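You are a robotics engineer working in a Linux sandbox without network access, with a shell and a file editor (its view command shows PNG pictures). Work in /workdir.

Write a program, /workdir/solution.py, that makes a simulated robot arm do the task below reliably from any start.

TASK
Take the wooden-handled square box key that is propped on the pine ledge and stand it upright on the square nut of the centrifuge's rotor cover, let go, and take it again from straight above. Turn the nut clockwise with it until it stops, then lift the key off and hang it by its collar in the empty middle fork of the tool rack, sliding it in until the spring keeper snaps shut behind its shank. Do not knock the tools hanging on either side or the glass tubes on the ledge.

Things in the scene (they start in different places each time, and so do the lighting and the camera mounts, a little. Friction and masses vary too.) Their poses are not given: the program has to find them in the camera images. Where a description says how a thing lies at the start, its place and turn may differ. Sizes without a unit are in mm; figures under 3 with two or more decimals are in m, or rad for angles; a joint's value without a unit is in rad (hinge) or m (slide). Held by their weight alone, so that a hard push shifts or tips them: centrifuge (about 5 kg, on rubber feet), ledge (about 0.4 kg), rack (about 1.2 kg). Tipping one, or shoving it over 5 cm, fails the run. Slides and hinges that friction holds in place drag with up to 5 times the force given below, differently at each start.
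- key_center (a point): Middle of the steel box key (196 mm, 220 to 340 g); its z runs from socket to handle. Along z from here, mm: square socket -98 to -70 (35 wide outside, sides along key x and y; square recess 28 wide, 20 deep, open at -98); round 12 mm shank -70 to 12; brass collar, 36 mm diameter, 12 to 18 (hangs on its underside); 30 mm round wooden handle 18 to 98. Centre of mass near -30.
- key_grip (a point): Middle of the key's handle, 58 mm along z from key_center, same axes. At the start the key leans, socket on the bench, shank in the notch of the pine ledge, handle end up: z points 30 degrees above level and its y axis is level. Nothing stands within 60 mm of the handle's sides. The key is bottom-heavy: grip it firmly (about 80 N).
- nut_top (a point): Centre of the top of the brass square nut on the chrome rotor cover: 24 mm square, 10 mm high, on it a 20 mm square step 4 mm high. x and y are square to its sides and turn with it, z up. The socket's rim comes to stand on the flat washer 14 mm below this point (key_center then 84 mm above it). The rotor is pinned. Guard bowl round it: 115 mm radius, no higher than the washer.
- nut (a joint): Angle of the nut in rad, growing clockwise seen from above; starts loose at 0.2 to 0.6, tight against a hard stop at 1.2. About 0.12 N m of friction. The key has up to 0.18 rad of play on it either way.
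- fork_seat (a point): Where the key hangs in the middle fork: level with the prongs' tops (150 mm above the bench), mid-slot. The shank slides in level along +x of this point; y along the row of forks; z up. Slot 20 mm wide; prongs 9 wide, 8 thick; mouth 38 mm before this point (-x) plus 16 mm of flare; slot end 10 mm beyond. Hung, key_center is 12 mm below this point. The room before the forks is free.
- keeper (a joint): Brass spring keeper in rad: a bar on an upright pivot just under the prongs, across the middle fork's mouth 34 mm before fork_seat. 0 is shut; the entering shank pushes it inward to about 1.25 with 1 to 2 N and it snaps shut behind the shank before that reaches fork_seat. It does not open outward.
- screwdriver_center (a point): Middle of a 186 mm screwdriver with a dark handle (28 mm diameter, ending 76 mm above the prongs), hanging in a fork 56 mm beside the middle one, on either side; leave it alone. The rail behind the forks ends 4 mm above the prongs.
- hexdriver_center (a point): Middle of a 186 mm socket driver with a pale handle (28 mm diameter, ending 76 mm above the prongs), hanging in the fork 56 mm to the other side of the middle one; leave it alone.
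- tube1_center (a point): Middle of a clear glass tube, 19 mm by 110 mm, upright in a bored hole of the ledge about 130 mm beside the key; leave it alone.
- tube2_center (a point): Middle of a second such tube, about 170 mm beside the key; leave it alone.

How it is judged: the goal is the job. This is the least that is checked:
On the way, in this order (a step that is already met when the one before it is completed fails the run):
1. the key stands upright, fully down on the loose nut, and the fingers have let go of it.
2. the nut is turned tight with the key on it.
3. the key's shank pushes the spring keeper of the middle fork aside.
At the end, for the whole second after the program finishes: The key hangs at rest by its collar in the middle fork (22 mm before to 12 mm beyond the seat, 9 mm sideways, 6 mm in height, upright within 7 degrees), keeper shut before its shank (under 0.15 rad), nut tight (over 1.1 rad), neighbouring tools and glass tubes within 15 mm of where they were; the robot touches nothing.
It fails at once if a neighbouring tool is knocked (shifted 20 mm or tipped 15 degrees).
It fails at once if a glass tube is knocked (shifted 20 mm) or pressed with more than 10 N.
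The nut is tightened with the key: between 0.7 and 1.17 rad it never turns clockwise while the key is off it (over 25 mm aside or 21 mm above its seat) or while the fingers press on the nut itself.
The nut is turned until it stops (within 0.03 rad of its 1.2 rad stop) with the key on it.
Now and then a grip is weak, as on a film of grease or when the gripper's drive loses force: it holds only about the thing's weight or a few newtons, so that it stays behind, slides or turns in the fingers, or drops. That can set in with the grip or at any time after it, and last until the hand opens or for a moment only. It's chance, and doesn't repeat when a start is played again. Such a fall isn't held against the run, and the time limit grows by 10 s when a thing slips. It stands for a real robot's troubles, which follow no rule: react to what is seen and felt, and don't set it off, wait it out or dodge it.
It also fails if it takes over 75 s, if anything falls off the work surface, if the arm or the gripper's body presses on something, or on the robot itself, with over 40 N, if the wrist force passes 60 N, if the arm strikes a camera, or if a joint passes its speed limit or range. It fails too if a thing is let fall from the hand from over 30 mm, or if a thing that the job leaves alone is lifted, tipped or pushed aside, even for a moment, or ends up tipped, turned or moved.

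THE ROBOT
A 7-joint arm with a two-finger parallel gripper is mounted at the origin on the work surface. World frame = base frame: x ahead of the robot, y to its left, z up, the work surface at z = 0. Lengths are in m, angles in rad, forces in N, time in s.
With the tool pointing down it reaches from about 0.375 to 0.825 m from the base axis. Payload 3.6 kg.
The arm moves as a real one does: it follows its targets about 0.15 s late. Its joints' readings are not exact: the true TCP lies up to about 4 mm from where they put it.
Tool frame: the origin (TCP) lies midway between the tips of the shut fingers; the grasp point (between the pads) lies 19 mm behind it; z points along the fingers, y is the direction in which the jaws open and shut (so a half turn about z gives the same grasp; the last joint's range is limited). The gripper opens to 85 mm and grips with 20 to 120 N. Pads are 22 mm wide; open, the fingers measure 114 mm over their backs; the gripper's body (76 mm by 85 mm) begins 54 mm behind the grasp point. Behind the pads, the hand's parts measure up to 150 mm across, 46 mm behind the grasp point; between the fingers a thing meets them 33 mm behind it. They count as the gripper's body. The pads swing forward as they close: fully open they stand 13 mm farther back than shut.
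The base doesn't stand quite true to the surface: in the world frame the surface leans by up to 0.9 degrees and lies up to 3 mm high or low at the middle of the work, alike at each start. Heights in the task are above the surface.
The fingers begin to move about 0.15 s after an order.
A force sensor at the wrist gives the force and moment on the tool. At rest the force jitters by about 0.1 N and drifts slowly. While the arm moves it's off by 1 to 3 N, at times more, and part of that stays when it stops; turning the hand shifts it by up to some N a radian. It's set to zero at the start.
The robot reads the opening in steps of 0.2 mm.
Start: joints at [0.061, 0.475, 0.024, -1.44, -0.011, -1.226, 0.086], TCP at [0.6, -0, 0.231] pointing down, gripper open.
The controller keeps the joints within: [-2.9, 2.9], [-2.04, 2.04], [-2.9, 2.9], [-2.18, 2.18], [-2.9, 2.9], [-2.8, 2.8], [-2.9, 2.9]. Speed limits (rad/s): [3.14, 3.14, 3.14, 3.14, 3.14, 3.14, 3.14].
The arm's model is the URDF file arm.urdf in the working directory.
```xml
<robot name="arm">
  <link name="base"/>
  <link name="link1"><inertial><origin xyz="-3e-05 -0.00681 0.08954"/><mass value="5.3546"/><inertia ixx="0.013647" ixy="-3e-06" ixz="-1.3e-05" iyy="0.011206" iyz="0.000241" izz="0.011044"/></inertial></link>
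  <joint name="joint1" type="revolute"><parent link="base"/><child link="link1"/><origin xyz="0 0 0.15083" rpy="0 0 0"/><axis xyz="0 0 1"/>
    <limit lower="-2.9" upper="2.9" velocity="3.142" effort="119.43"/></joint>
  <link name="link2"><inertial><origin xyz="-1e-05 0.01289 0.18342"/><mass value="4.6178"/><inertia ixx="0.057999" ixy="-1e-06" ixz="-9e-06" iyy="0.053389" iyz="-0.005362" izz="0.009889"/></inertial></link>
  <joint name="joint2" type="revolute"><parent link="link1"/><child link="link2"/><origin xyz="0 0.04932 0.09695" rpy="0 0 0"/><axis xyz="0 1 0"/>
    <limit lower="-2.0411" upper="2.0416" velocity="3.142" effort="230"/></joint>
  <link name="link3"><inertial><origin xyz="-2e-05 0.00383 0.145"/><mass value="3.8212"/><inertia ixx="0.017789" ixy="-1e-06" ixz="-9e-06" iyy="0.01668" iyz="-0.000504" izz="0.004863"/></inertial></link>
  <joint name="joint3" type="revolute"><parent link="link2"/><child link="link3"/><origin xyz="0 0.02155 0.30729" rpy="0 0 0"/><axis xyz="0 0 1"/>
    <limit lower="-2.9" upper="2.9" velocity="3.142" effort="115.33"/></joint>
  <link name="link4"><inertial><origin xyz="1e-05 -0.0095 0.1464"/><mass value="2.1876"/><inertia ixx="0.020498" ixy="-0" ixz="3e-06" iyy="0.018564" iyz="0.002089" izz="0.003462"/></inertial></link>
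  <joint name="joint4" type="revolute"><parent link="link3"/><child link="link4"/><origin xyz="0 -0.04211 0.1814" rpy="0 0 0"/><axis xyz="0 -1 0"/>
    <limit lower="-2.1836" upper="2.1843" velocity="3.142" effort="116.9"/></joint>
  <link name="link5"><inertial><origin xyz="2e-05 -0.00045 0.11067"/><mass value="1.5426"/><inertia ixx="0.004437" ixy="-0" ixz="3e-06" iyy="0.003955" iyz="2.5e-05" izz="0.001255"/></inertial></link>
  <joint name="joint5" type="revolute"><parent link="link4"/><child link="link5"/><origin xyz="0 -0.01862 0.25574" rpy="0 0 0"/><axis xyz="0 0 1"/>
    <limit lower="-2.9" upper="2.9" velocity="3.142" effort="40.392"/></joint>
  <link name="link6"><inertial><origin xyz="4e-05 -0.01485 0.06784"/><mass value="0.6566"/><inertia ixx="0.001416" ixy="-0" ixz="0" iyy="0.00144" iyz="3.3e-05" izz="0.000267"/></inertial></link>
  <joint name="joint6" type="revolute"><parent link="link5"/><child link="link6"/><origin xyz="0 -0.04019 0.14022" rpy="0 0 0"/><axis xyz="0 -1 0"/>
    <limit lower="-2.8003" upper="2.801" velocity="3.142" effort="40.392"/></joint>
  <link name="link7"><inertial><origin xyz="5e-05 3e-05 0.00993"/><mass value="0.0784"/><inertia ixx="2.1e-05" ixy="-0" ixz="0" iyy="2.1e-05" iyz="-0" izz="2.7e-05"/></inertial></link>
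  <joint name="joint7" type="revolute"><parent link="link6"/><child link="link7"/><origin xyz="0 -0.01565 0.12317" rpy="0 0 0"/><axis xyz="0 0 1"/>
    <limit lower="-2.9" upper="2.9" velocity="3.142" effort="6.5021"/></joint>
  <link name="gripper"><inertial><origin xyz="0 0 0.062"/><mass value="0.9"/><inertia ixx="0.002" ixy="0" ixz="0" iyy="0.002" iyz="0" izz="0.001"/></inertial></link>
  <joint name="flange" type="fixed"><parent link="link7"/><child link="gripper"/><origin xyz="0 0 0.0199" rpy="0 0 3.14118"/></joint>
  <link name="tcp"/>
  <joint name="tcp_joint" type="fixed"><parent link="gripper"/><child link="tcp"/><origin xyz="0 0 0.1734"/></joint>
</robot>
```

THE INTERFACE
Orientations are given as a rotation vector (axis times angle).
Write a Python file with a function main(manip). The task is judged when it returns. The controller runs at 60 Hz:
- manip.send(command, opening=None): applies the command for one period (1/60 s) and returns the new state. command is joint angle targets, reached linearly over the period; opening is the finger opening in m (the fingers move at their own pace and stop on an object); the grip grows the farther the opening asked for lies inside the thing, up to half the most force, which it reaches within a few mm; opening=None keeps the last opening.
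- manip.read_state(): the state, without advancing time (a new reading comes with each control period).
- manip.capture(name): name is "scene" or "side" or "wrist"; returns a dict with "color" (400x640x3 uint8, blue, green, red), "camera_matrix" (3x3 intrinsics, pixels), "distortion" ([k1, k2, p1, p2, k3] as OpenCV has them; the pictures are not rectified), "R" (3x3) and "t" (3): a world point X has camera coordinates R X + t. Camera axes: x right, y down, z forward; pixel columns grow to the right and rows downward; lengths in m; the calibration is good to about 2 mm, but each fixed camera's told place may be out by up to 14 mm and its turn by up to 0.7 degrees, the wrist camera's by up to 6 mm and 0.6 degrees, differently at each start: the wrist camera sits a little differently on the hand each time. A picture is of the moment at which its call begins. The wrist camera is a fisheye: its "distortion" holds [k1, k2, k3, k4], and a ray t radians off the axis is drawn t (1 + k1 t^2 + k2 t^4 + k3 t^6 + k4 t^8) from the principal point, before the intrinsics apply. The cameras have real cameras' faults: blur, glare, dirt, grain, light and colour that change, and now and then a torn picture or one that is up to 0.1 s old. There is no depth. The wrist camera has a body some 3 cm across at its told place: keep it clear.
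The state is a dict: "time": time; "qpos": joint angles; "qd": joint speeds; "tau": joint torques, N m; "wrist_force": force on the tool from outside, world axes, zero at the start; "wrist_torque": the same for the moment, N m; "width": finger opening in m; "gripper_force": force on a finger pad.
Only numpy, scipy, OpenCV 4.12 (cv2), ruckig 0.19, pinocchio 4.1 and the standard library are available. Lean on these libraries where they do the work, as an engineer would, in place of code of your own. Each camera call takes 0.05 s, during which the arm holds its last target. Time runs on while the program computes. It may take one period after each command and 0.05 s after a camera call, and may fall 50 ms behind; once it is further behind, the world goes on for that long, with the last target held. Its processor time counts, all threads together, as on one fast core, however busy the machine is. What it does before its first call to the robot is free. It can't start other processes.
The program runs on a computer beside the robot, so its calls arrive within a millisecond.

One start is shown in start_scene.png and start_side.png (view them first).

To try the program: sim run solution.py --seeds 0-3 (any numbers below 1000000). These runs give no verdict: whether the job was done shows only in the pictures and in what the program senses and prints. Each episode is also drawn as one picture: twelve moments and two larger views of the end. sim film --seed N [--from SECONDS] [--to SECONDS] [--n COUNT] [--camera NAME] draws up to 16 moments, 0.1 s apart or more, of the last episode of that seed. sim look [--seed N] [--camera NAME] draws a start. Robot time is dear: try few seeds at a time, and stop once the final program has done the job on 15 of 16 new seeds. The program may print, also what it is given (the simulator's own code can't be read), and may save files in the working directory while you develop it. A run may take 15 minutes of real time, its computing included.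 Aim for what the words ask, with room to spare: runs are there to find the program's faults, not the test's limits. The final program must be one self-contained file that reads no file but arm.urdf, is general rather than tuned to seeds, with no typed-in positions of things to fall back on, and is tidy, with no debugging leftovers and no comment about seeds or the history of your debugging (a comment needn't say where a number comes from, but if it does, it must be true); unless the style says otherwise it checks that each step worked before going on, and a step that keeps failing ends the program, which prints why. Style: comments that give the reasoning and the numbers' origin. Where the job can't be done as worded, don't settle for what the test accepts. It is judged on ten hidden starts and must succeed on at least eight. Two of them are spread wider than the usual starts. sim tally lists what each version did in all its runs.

```bash
cd /workdir; ls -la; sim --help; nproc; python3 -c "import sys; print(sys.version)"
```

View /workdir/start_scene.png

View /workdir/start_side.png

```text
total 820
drwxr-xr-x  3 agent agent   4096 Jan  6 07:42 .
drwxr-xr-x 23 root  root    4096 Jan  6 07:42 ..
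-rw-r--r--  1 agent agent   3479 Jan  1  1970 arm.urdf
drwxr-xr-x  2 agent agent   4096 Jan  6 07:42 pics
-rw-r--r--  1 agent agent 395035 Jan  1  1970 start_scene.png
-rw-r--r--  1 agent agent 425514 Jan  1  1970 start_side.png
usage: sim [-h] {run,look,film,tally} ...

positional arguments:
  {run,look,film,tally}

options:
  -h, --help            show this help message and exit
4
3.13.15 (main, Aug  5 2026, 12:25:43) [GCC 15.3.0]
```

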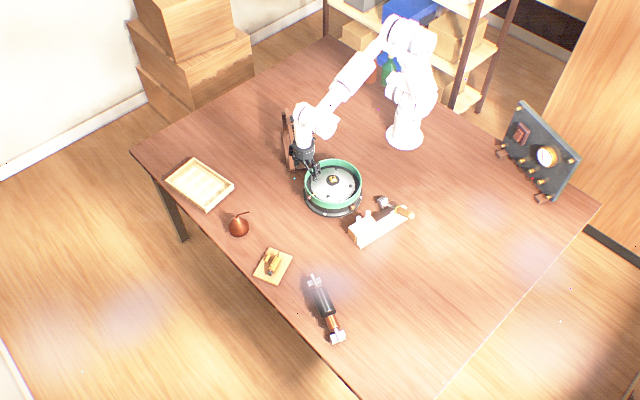

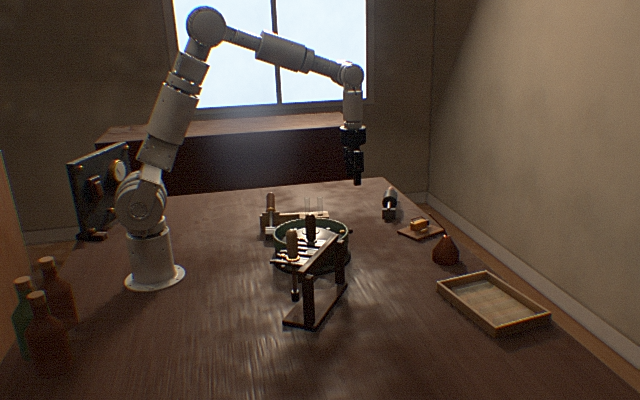

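```bash
cd /workdir; for c in run look film tally; do sim $c --help; done; cat arm.urdf | head -5; ls pics; for s in 0 1 2; do sim look --seed $s; done; sim look --seed 0 --camera wrist
```

```text
usage: sim run [-h] [--seeds SEEDS] [--film] program

positional arguments:
  program

options:
  -h, --help     show this help message and exit
  --seeds SEEDS
  --film
usage: sim look [-h] [--seed SEED] [--camera CAMERA]

options:
  -h, --help       show this help message and exit
  --seed SEED
  --camera CAMERA
usage: sim film [-h] [--seed SEED] [--from START] [--to STOP] [--n N]
                [--camera CAMERA]

options:
  -h, --help       show this help message and exit
  --seed SEED
  --from START
  --to STOP
  --n N
  --camera CAMERA
usage: sim tally [-h] [program]

positional arguments:
  program

options:
  -h, --help  show this help message and exit
<robot name="arm">
  <link name="base"/>
  <link name="link1"><inertial><origin xyz="-3e-05 -0.00681 0.08954"/><mass value="5.3546"/><inertia ixx="0.013647" ixy="-3e-06" ixz="-1.3e-05" iyy="0.011206" iyz="0.000241" izz="0.011044"/></inertial></link>
  <joint name="joint1" type="revolute"><parent link="base"/><child link="link1"/><origin xyz="0 0 0.15083" rpy="0 0 0"/><axis xyz="0 0 1"/>
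    <limit lower="-2.9" upper="2.9" velocity="3.142" effort="119.43"/></joint>
picture: /workdir/pics/look_1.png
picture: /workdir/pics/look_2.png
picture: /workdir/pics/look_3.png
picture: /workdir/pics/look_4.png
```

View /workdir/pics/look_1.png

View /workdir/pics/look_2.png

View /workdir/pics/look_3.png

View /workdir/pics/look_4.png

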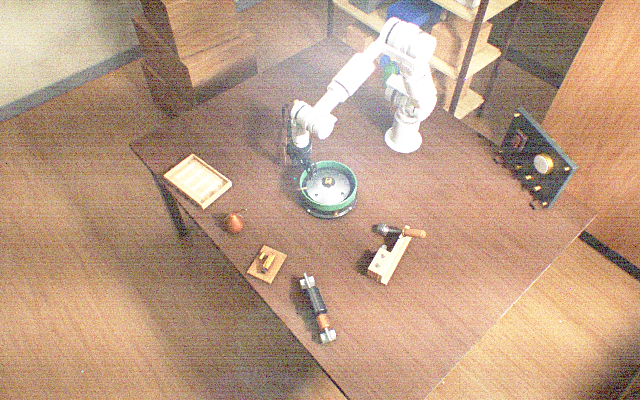

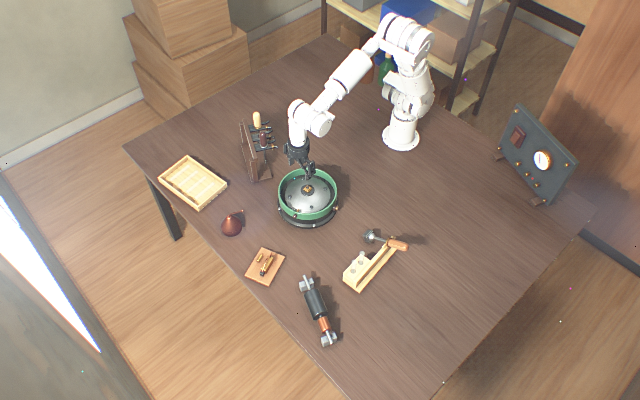

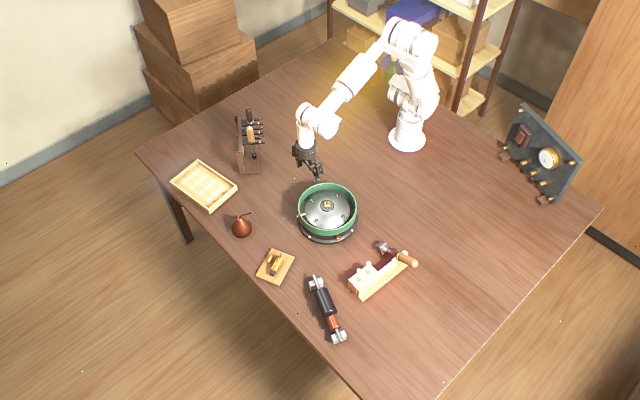

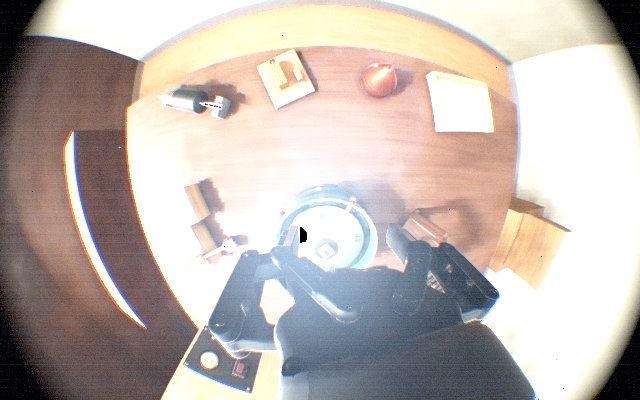

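```bash
cd /workdir; mkdir -p dev data; cat > dev/probe0.py <<'E'
import numpy as np, cv2, pickle, time, os
def main(manip):
    np.set_printoptions(precision=4,suppress=True)
    s=manip.read_state(); print(s)
    out={}
    for n in ("scene","side","wrist"):
        c=manip.capture(n); out[n]=c
        print(n,{k:v for k,v in c.items() if k!="color"}, -np.array(c['R']).T@c['t'])
    out['s']=s
    print(os.getcwd(), dir(manip))
    pickle.dump(out,open(f"/workdir/data/p0_{int(time.time()*1000)}.pkl","wb"))
E
sim run dev/probe0.py --seeds 0; ls data pics
for s in 3 4 5 6 7 8 9 10 11 12 13 14; do sim look --seed $s; done
```

```text
seed 0: ran (1.45 s)
  peaks (forces smoothed over 0.04 s; joint_speed as a share of its limit): {'wrist_N': 0.04, 'joint_speed': 0.0}
  printed:
    {'time': 0.0, 'qpos': array([ 0.0569,  0.4755,  0.0265, -1.4438, -0.0082, -1.2259,  0.0844]), 'qd': array([-0.0024, -0.0015, -0.0021,  0.0001,  0.0017,  0.0049,  0.0003]), 'tau': array([  0.0826, -47.9809,  -2.4086,  13.7109,  -1.2107,   0.0501,
             0.0443]), 'wrist_force': array([0., 0., 0.]), 'wrist_torque': array([-0.0026, -0.0017, -0.0039]), 'gripper_force': 0.0, 'width': 0.085505}
    scene {'camera_matrix': array([[489.59,   0.  , 316.41],
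           [  0.  , 489.59, 177.19],
           [  0.  ,   0.  ,   1.  ]]), 'distortion': array([0., 0., 0., 0., 0.]), 'R': array([[-0.7462,  0.6655,  0.0166],
           [ 0.5105,  0.5881, -0.6273],
           [-0.4272, -0.4597, -0.7786]]), 't': array([ 0.3704, -0.1653,  2.2436])} [1.3193 0.882  1.637 ]
    side {'camera_matrix': array([[504.2222,   0.    , 333.5   ],
           [  0.    , 504.2222, 211.3889],
           [  0.    ,   0.    ,   1.    ]]), 'distortion': array([-0.0024,  0.    ,  0.    ,  0.    ,  0.    ]), 'R': array([[ 0.9764, -0.2158, -0.0043],
           [-0.0801, -0.3435, -0.9357],
           [ 0.2005,  0.914 , -0.3527]]), 't': array([-0.5168,  0.1659,  1.4562])} [ 0.2259 -1.3855  0.6665]
    wrist {'camera_matrix': array([[152.5 ,   0.  , 320.5 ],
           [  0.  , 152.2 , 197.15],
           [  0.  ,   0.  ,   1.  ]]), 'distortion': array([ 0.1013, -0.0175,  0.    ,  0.    ]), 'R': array([[ 0.0003, -1.    , -0.0041],
           [-0.9636, -0.0014,  0.2675],
           [-0.2675,  0.0039, -0.9636]]), 't': array([0.0217, 0.5419, 0.5361])} [0.6656 0.0204 0.3717]
    /workdir ['Unreachable', '__class__', '__delattr__', '__dict__', '__dir__', '__doc__', '__eq__', '__format__', '__ge__', '__getattribute__', '__getstate__', '__gt__', '__hash__', '__init__', '__init_subclass__', '__le__', '__lt__', '__module__', '__ne__', '__new__', '__reduce__', '__reduce_ex__', '__repr__', '__setattr__', '__sizeof__', '__str__', '__subclasshook__', '__weakref__', 'capture', 'read_state', 'send']
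1 run
data:
p0_1799221545243.pkl

pics:
look_1.png
look_2.png
look_3.png
look_4.png
picture: /workdir/pics/look_5.png
picture: /workdir/pics/look_6.png
picture: /workdir/pics/look_7.png
picture: /workdir/pics/look_8.png
picture: /workdir/pics/look_9.png
picture: /workdir/pics/look_10.png
picture: /workdir/pics/look_11.png
picture: /workdir/pics/look_12.png
picture: /workdir/pics/look_13.png
picture: /workdir/pics/look_14.png
picture: /workdir/pics/look_15.png
picture: /workdir/pics/look_16.png
```

```bash
cd /workdir; python3 -c "
import cv2,numpy as np
ims=[cv2.resize(cv2.imread(f'pics/look_{i}.png')[90:310,200:460],None,fx=1.8,fy=1.8,interpolation=cv2.INTER_CUBIC) for i in range(5,17)]
cv2.imwrite('pics/m.png',np.vstack([np.hstack(ims[i*4:i*4+4]) for i in range(3)]))
"
```

View /workdir/pics/m.png

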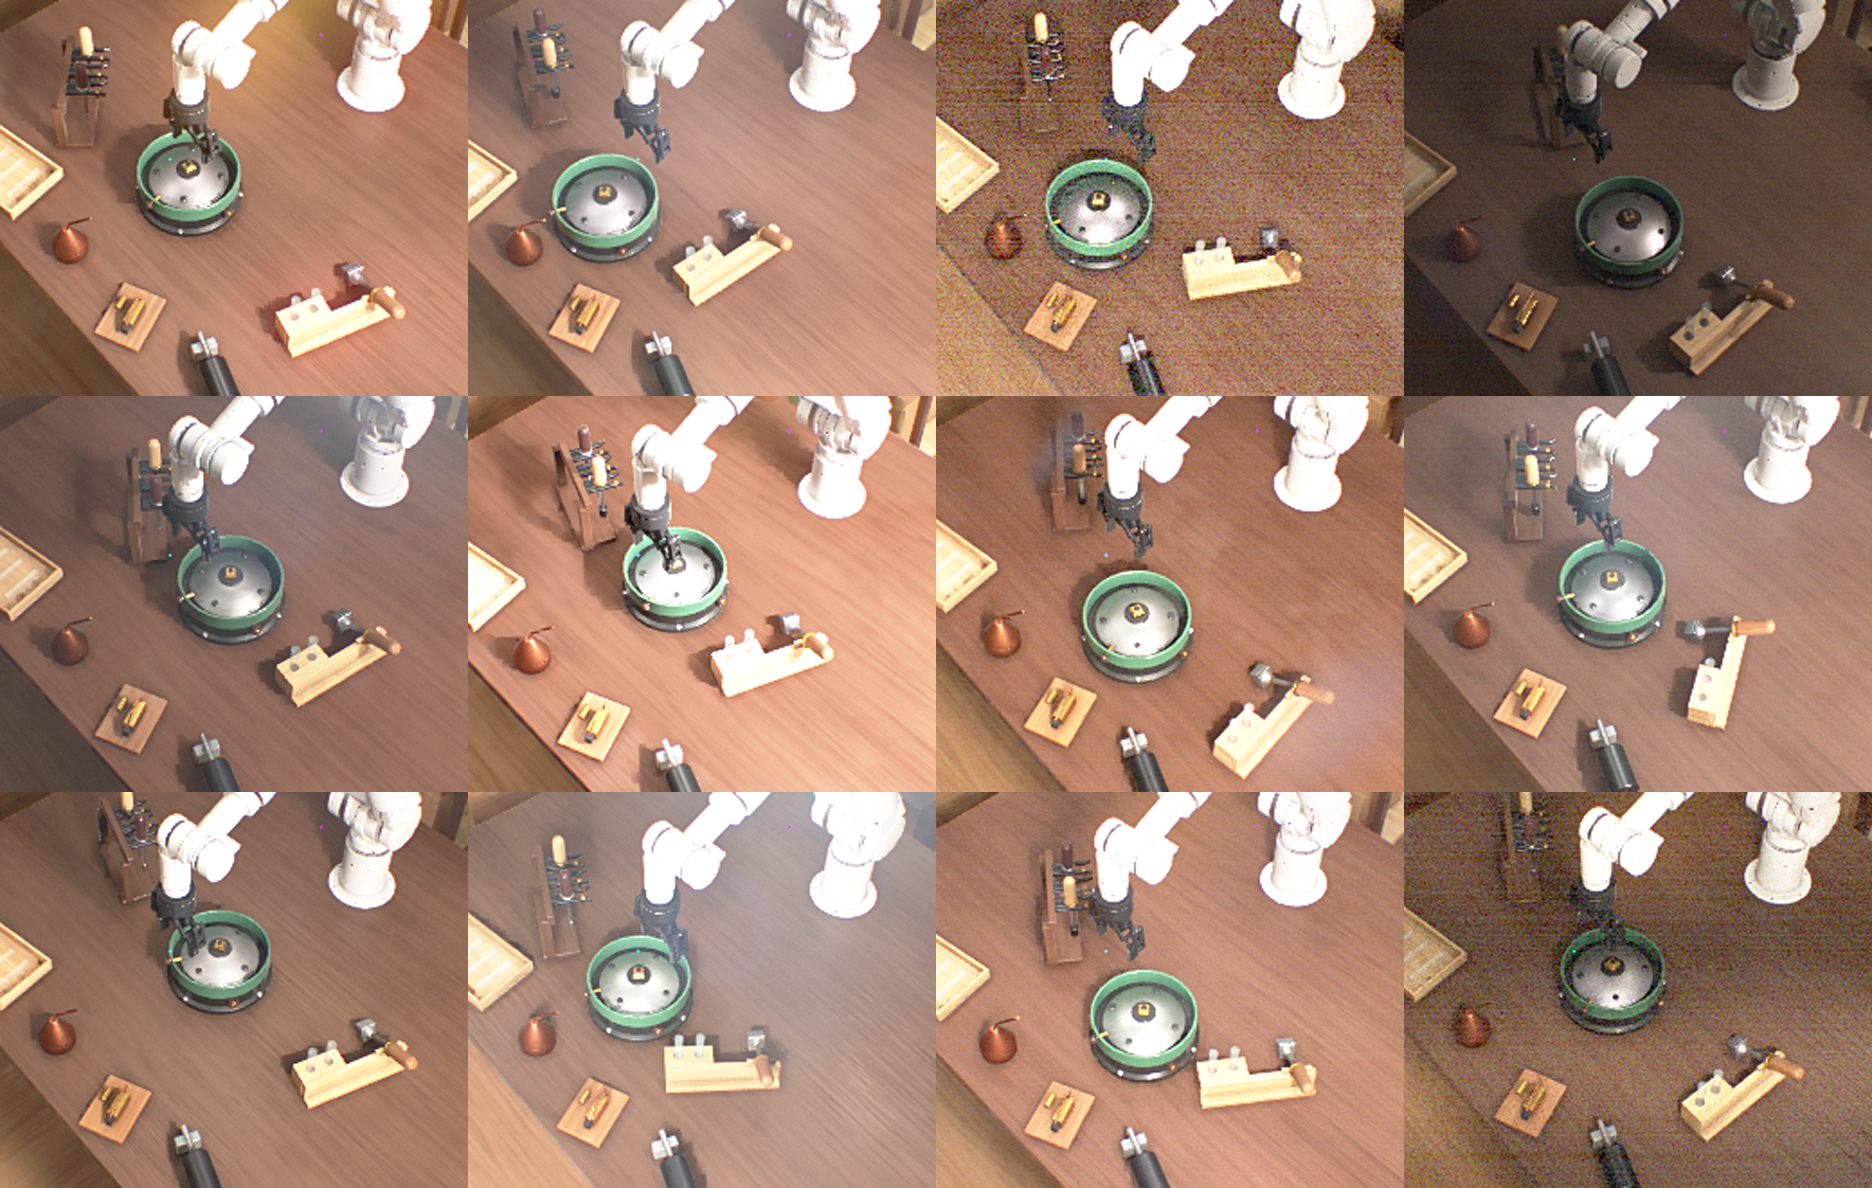

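```bash
cd /workdir; cat > dev/base.py <<'E'
import numpy as np, cv2, pinocchio as pin, pickle, time
from scipy.spatial.transform import Rotation as Rot
model=pin.buildModelFromUrdf("/workdir/arm.urdf"); data=model.createData(); TCP=model.getFrameId("tcp")
def fk(q):
    pin.framesForwardKinematics(model,data,np.asarray(q,float)); return data.oMf[TCP].homogeneous.copy()
def ik(T,q,n=30):
    q=np.array(q,float)
    for _ in range(n):
        C=fk(q); e=np.r_[T[:3,3]-C[:3,3],pin.log3(T[:3,:3]@C[:3,:3].T)]
        J=pin.computeFrameJacobian(model,data,q,TCP,pin.LOCAL_WORLD_ALIGNED)
        W=np.array([1,1,.1,1,1,1,1.])
        q+=W*(J.T@np.linalg.solve((J*W)@J.T+1e-6*np.eye(6),e))
        if np.abs(e).max()<1e-6:break
    return q
def pose(p,yaw=0,tilt=0):
    # yaw: direction of camera side
    R=Rot.from_euler('z',yaw).as_matrix()@Rot.from_euler('y',tilt).as_matrix()@R0
    T=np.eye(4);T[:3,:3]=R;T[:3,3]=p;return T
R0=np.diag([-1.,1,-1])
class A:
    def __init__(s,m): s.m=m; s.q=np.array(m.read_state()['qpos']); s.log=[]; s.pics=[]
    def send(s,q,o=None):
        s.q=q; st=s.m.send(q,o); s.log.append(dict(st,cmd=q)); return st
    def move(s,T,dur):
        T0=fk(s.q); w=pin.log3(T[:3,:3]@T0[:3,:3].T); n=int(dur*60)
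        for i in range(1,n+1):
            u=i/n; u=u**3*(10-15*u+6*u*u); X=np.eye(4); X[:3,:3]=pin.exp3(w*u)@T0[:3,:3]; X[:3,3]=T0[:3,3]*(1-u)+u*T[:3,3]
            s.send(ik(X,s.q,4))
    def wait(s,t,o=None):
        for _ in range(int(t*60)): s.send(s.q,o)
    def snap(s,name,tag,n=3):
        cs=[s.m.capture(name) for _ in range(n)]; st=s.m.read_state()
        s.pics.append(dict(name=name,tag=tag,caps=cs,st=st))
    def save(s,f): pickle.dump(dict(pics=s.pics,log=s.log),open(f"/workdir/data/{f}_{int(time.time())}.pkl","wb"))
E
cat > dev/t.py <<'E'
import sys; sys.path.insert(0,'/workdir/dev')
from base import *
import glob
np.set_printoptions(precision=4,suppress=True)
d=pickle.load(open(glob.glob('data/p0*')[0],'rb'))
T=fk(d['s']['qpos']); print(T); c=d['wrist']; C=np.eye(4); C[:3,:3]=c['R'];C[:3,3]=c['t']
print(np.linalg.inv(T)@np.linalg.inv(C))
c=d['scene']
def bp(u,v,z):
    o=-c['R'].T@c['t']; r=c['R'].T@np.linalg.solve(c['camera_matrix'],[u,v,1]); return o+r*(z-o[2])/r[2]
print(bp(328,182,.09),bp(415,233,.093),bp(383,229,.02),bp(295,130,.15))
for (u,v,z) in [(188,168,.09),(385,300,.093),(85,80,.15)]: print(bp(200+u/1.8,90+v/1.8,z))
E
python3 dev/t.py
```

```text
[[ 1.     -0.0007 -0.0038  0.5985]
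 [-0.0007 -1.      0.0041  0.0002]
 [-0.0038 -0.0041 -1.      0.2296]
 [ 0.      0.      0.      1.    ]]
[[ 0.001  -0.9646 -0.2638  0.0665]
 [ 1.      0.001   0.0003 -0.0209]
 [-0.     -0.2638  0.9646 -0.1422]
 [ 0.      0.      0.      1.    ]]
[0.4517 0.0179 0.09  ] [0.3724 0.4105 0.093 ] [0.4084 0.2931 0.02  ] [ 0.4012 -0.2463  0.15  ]
[ 0.5278 -0.0391  0.09  ]
[0.4516 0.4742 0.093 ]
[ 0.5691 -0.357   0.15  ]
```

```bash
cd /workdir; sed -i 's/R0=np.diag(\[-1.,1,-1\])/R0=np.diag([1.,-1,-1])/' dev/base.py; cat > dev/probe1.py <<'E'
import sys; sys.path.insert(0,'/workdir/dev')
from base import *
def main(manip):
    a=A(manip)
    for n in ("scene","side","wrist"): a.snap(n,'start')
    for tag,p,yaw in [('rack',(.44,-.25,.28),-.5),('mid',(.43,0,.26),0),('key',(.38,.3,.26),.3)]:
        a.move(pose(p,yaw),1.3); a.wait(.3)
        a.snap('wrist',tag)
        if tag=='key':
            a.snap('scene',tag);a.snap('side',tag)
    a.save('p1')
E
sim run dev/probe1.py --seeds 0-2; cat > dev/show.py <<'E'
import sys,pickle,cv2,numpy as np,glob
def show(files,names=('wrist',),cols=3,out='pics/m.png',tags=None):
    ims=[]
    for f in files:
        for p in pickle.load(open(f,'rb'))['pics']:
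            if p['name'] in names and (tags is None or p['tag'] in tags):
                im=np.median([c['color'] for c in p['caps']],0).astype(np.uint8); cv2.putText(im,str(p['tag']),(5,15),0,.5,(0,255,0)); ims.append(im)
    while len(ims)%cols: ims.append(ims[0]*0)
    cv2.imwrite(out,np.vstack([np.hstack(ims[i:i+cols]) for i in range(0,len(ims),cols)]))
if __name__=='__main__': show(sys.argv[1:])
E
python3 -c "
import sys,glob;sys.path.insert(0,'dev')
from show import *
show(sorted(glob.glob('data/p1*')),tags=('rack','mid','key'))"; ls data
```

View /workdir/pics/m.png

```text
seed 0: ran (7.3 s)
  peaks (forces smoothed over 0.04 s; joint_speed as a share of its limit): {'wrist_N': 3.2, 'joint_speed': 0.28}
seed 1: ran (7.3 s)
  peaks (forces smoothed over 0.04 s; joint_speed as a share of its limit): {'wrist_N': 3.19, 'joint_speed': 0.28}
seed 2: ran (7.3 s)
  peaks (forces smoothed over 0.04 s; joint_speed as a share of its limit): {'wrist_N': 3.19, 'joint_speed': 0.28}
seed 0 drawn, picture: /workdir/pics/film_4_0.png
seed 1 drawn, picture: /workdir/pics/film_4_1.png
seed 2 drawn, picture: /workdir/pics/film_4_2.png
3 run
p0_1799221545243.pkl
p1_1799221676.pkl
```

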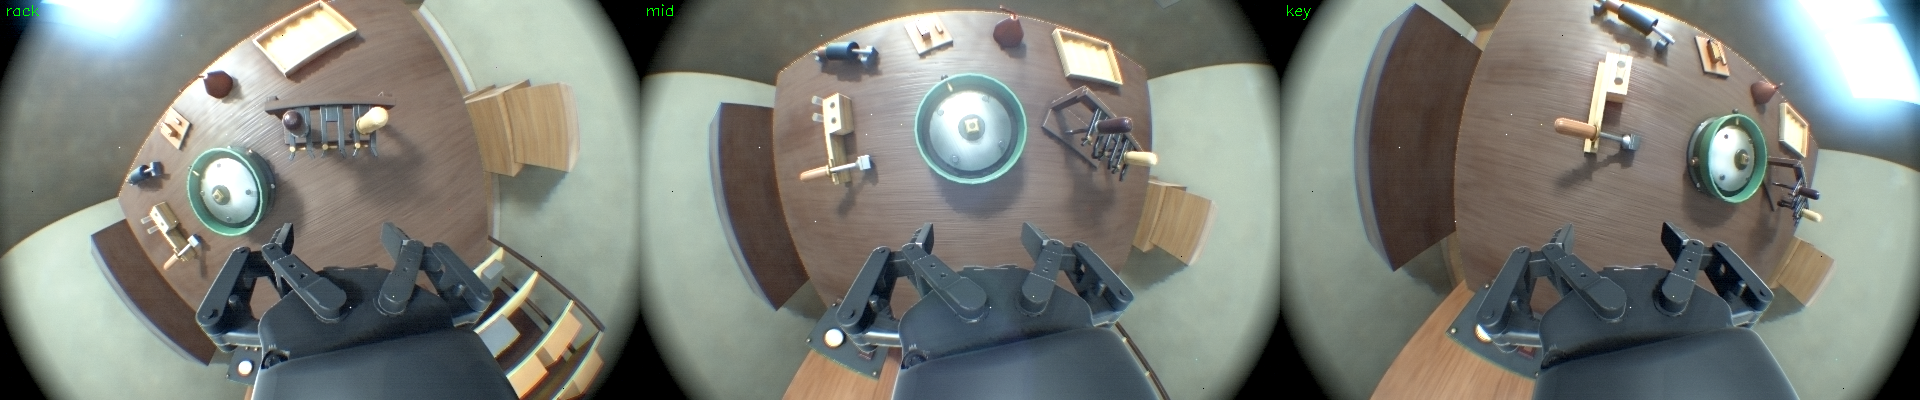

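```bash
cd /workdir; python3 - <<'E'
import re
s=open('dev/base.py').read()
s=s.replace('''def save(s,f): pickle.dump(dict(pics=s.pics,log=s.log),open(f"/workdir/data/{f}_{int(time.time())}.pkl","wb"))''','''def save(s,f):
        n=f"/workdir/data/{f}_{abs(int(s.log[0]['qpos'][0]*1e7))%100000}.pkl"; print(n); pickle.dump(dict(pics=s.pics,log=s.log),open(n,"wb"))''')
open('dev/base.py','w').write(s)
E
cat > dev/t.py <<'E'
import sys; sys.path.insert(0,'/workdir/dev')
from base import *
import glob
np.set_printoptions(precision=4,suppress=True)
d=pickle.load(open(glob.glob('data/p1*')[0],'rb'))
def proj(c,X):
    P=X@c['R'].T+c['t']; r=np.hypot(P[...,0],P[...,1]); t=np.arctan2(r,P[...,2]); k=c['distortion']; td=t*(1+k[0]*t*t+k[1]*t**4)
    K=c['camera_matrix']; return np.stack([K[0,0]*td*P[...,0]/r+K[0,2],K[1,1]*td*P[...,1]/r+K[1,2]],-1)
ims=[]
for p in d['pics']:
    if p['name']=='wrist':
        T=fk(p['st']['qpos']); c=p['caps'][-1]; C=np.eye(4); C[:3,:3]=c['R'];C[:3,3]=c['t']
        print((np.linalg.inv(T)@np.linalg.inv(C))[:3],c['camera_matrix'].ravel(),c['distortion'])
        if p['tag']=='start':continue
        cx,cy,z={'rack':(.55,-.33,.15),'mid':(.58,0,.08),'key':(.5,.35,.07)}[p['tag']]
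        g=np.linspace(.16,-.16,640); X=np.stack(np.broadcast_arrays(cx+g[:,None],cy+g[None,:],z),-1); uv=proj(c,X).astype(np.float32)
        ims.append(cv2.remap(np.mean([c['color'] for c in p['caps']],0).astype(np.uint8),uv,None,cv2.INTER_CUBIC))
cv2.imwrite('pics/m.png',np.hstack(ims))
L=d['log']
for l in L[::12]: print(round(l['time'],2),(fk(l['qpos'])[:3,3]-fk(l['cmd'])[:3,3])*1000,l['wrist_force'],l['wrist_torque'])
E
python3 dev/t.py
```

View /workdir/pics/m.png

View /workdir/pics/film_4_0.png

```text
[[ 0.001  -0.9646 -0.2638  0.0665]
 [ 1.      0.001   0.0003 -0.0209]
 [-0.     -0.2638  0.9646 -0.1422]] [152.5    0.   320.5    0.   152.2  197.15   0.     0.     1.  ] [ 0.1013 -0.0175  0.      0.    ]
[[ 0.0016 -0.9646 -0.2637  0.0665]
 [ 1.      0.0015  0.0004 -0.0212]
 [ 0.     -0.2637  0.9646 -0.1423]] [152.5    0.   320.5    0.   152.2  197.15   0.     0.     1.  ] [ 0.1013 -0.0175  0.      0.    ]
[[ 0.001  -0.9646 -0.2638  0.0665]
 [ 1.      0.001   0.0002 -0.0209]
 [ 0.     -0.2638  0.9646 -0.1422]] [152.5    0.   320.5    0.   152.2  197.15   0.     0.     1.  ] [ 0.1013 -0.0175  0.      0.    ]
[[ 0.001  -0.9646 -0.2638  0.0665]
 [ 1.      0.0009  0.0002 -0.0208]
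 [ 0.     -0.2638  0.9646 -0.1422]] [152.5    0.   320.5    0.   152.2  197.15   0.     0.     1.  ] [ 0.1013 -0.0175  0.      0.    ]
0.47 [-0.0004  0.0098  0.0369] [-0.012   0.1634  0.1013] [ 0.0001 -0.0055 -0.0048]
0.67 [ 5.4817  7.7294 -1.4513] [ 1.9792  0.4148 -1.0363] [ 0.0107 -0.1664  0.    ]
0.87 [18.6429 33.9147 -6.0292] [ 0.0885  0.9395 -1.329 ] [ 0.037  -0.0333 -0.0062]
1.07 [30.3905 48.9636 -9.1264] [-2.4051  0.066   0.3407] [ 0.0341 -0.0218 -0.0007]
1.27 [33.0396 49.7187 -9.0941] [0.0256 1.1681 0.4995] [-0.0016 -0.0044 -0.0174]
1.47 [20.3878 28.5036 -5.8473] [-1.8811 -2.0521 -1.5791] [-0.2415  0.0983 -0.0258]
1.67 [ 4.2355  7.5582 -1.5983] [-4.0162  0.1444  0.1521] [-0.0609  0.0485 -0.0256]
1.87 [-1.5905 -0.4535 -0.5762] [-2.3629 -0.8727  0.8577] [-0.0323  0.0382 -0.0435]
2.22 [ 0.8401  2.9807 -0.682 ] [-1.4578 -0.7043 -0.3833] [ 0.0029  0.0087 -0.0303]
2.42 [ 0.0583 -8.3945  0.5029] [-1.6553 -0.8613 -0.1001] [ 0.0112  0.0136 -0.0273]
2.62 [  0.2099 -32.9961   3.1422] [-0.7335 -1.0121  2.246 ] [-0.0474  0.0074 -0.0193]
2.82 [  2.1821 -48.8529   4.5357] [-2.3785 -1.9541  2.4126] [-0.0316  0.0031 -0.0353]
3.02 [  3.8796 -48.5193   4.9128] [-0.9428 -1.0305 -1.265 ] [-0.0028  0.0054 -0.0147]
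3.22 [  3.3287 -30.6306   3.8524] [ 0.7892  0.6664 -1.5238] [ 0.0298  0.0167 -0.0046]
3.42 [ 1.6243 -8.2973  2.0229] [1.271  0.8615 1.1311] [0.0626 0.0125 0.0076]
3.62 [0.4152 0.4598 0.5804] [ 0.2707  0.172  -0.355 ] [0.0062 0.0027 0.0048]
3.97 [0.0588 0.335  0.2329] [ 0.1783  0.1027 -0.1493] [ 0.0048  0.0023 -0.0032]
4.17 [  1.5141 -10.2545  -0.0158] [0.0177 0.0808 0.0056] [ 0.0007 -0.0029  0.0007]
4.37 [  5.0952 -39.3071  -0.2176] [ 1.8186 -1.3046  2.8482] [-0.0421 -0.0214 -0.0042]
4.57 [  9.7656 -59.8619  -0.138 ] [ 2.1919 -0.8207  1.2768] [-0.0327 -0.0205  0.0115]
4.77 [  9.4035 -63.1713   0.168 ] [ 1.5738 -1.3006  0.0789] [-0.0006 -0.014   0.0129]
4.97 [  5.2815 -39.6119   0.363 ] [ 0.1001 -1.0931  0.9966] [0.0422 0.     0.0123]
5.17 [ -0.1455 -13.1876   0.184 ] [0.1794 0.9454 0.4518] [0.0699 0.0276 0.0119]
5.37 [-1.0449 -0.9543  0.1975] [ 0.7069  0.8699 -0.0479] [0.0277 0.006  0.0267]
```

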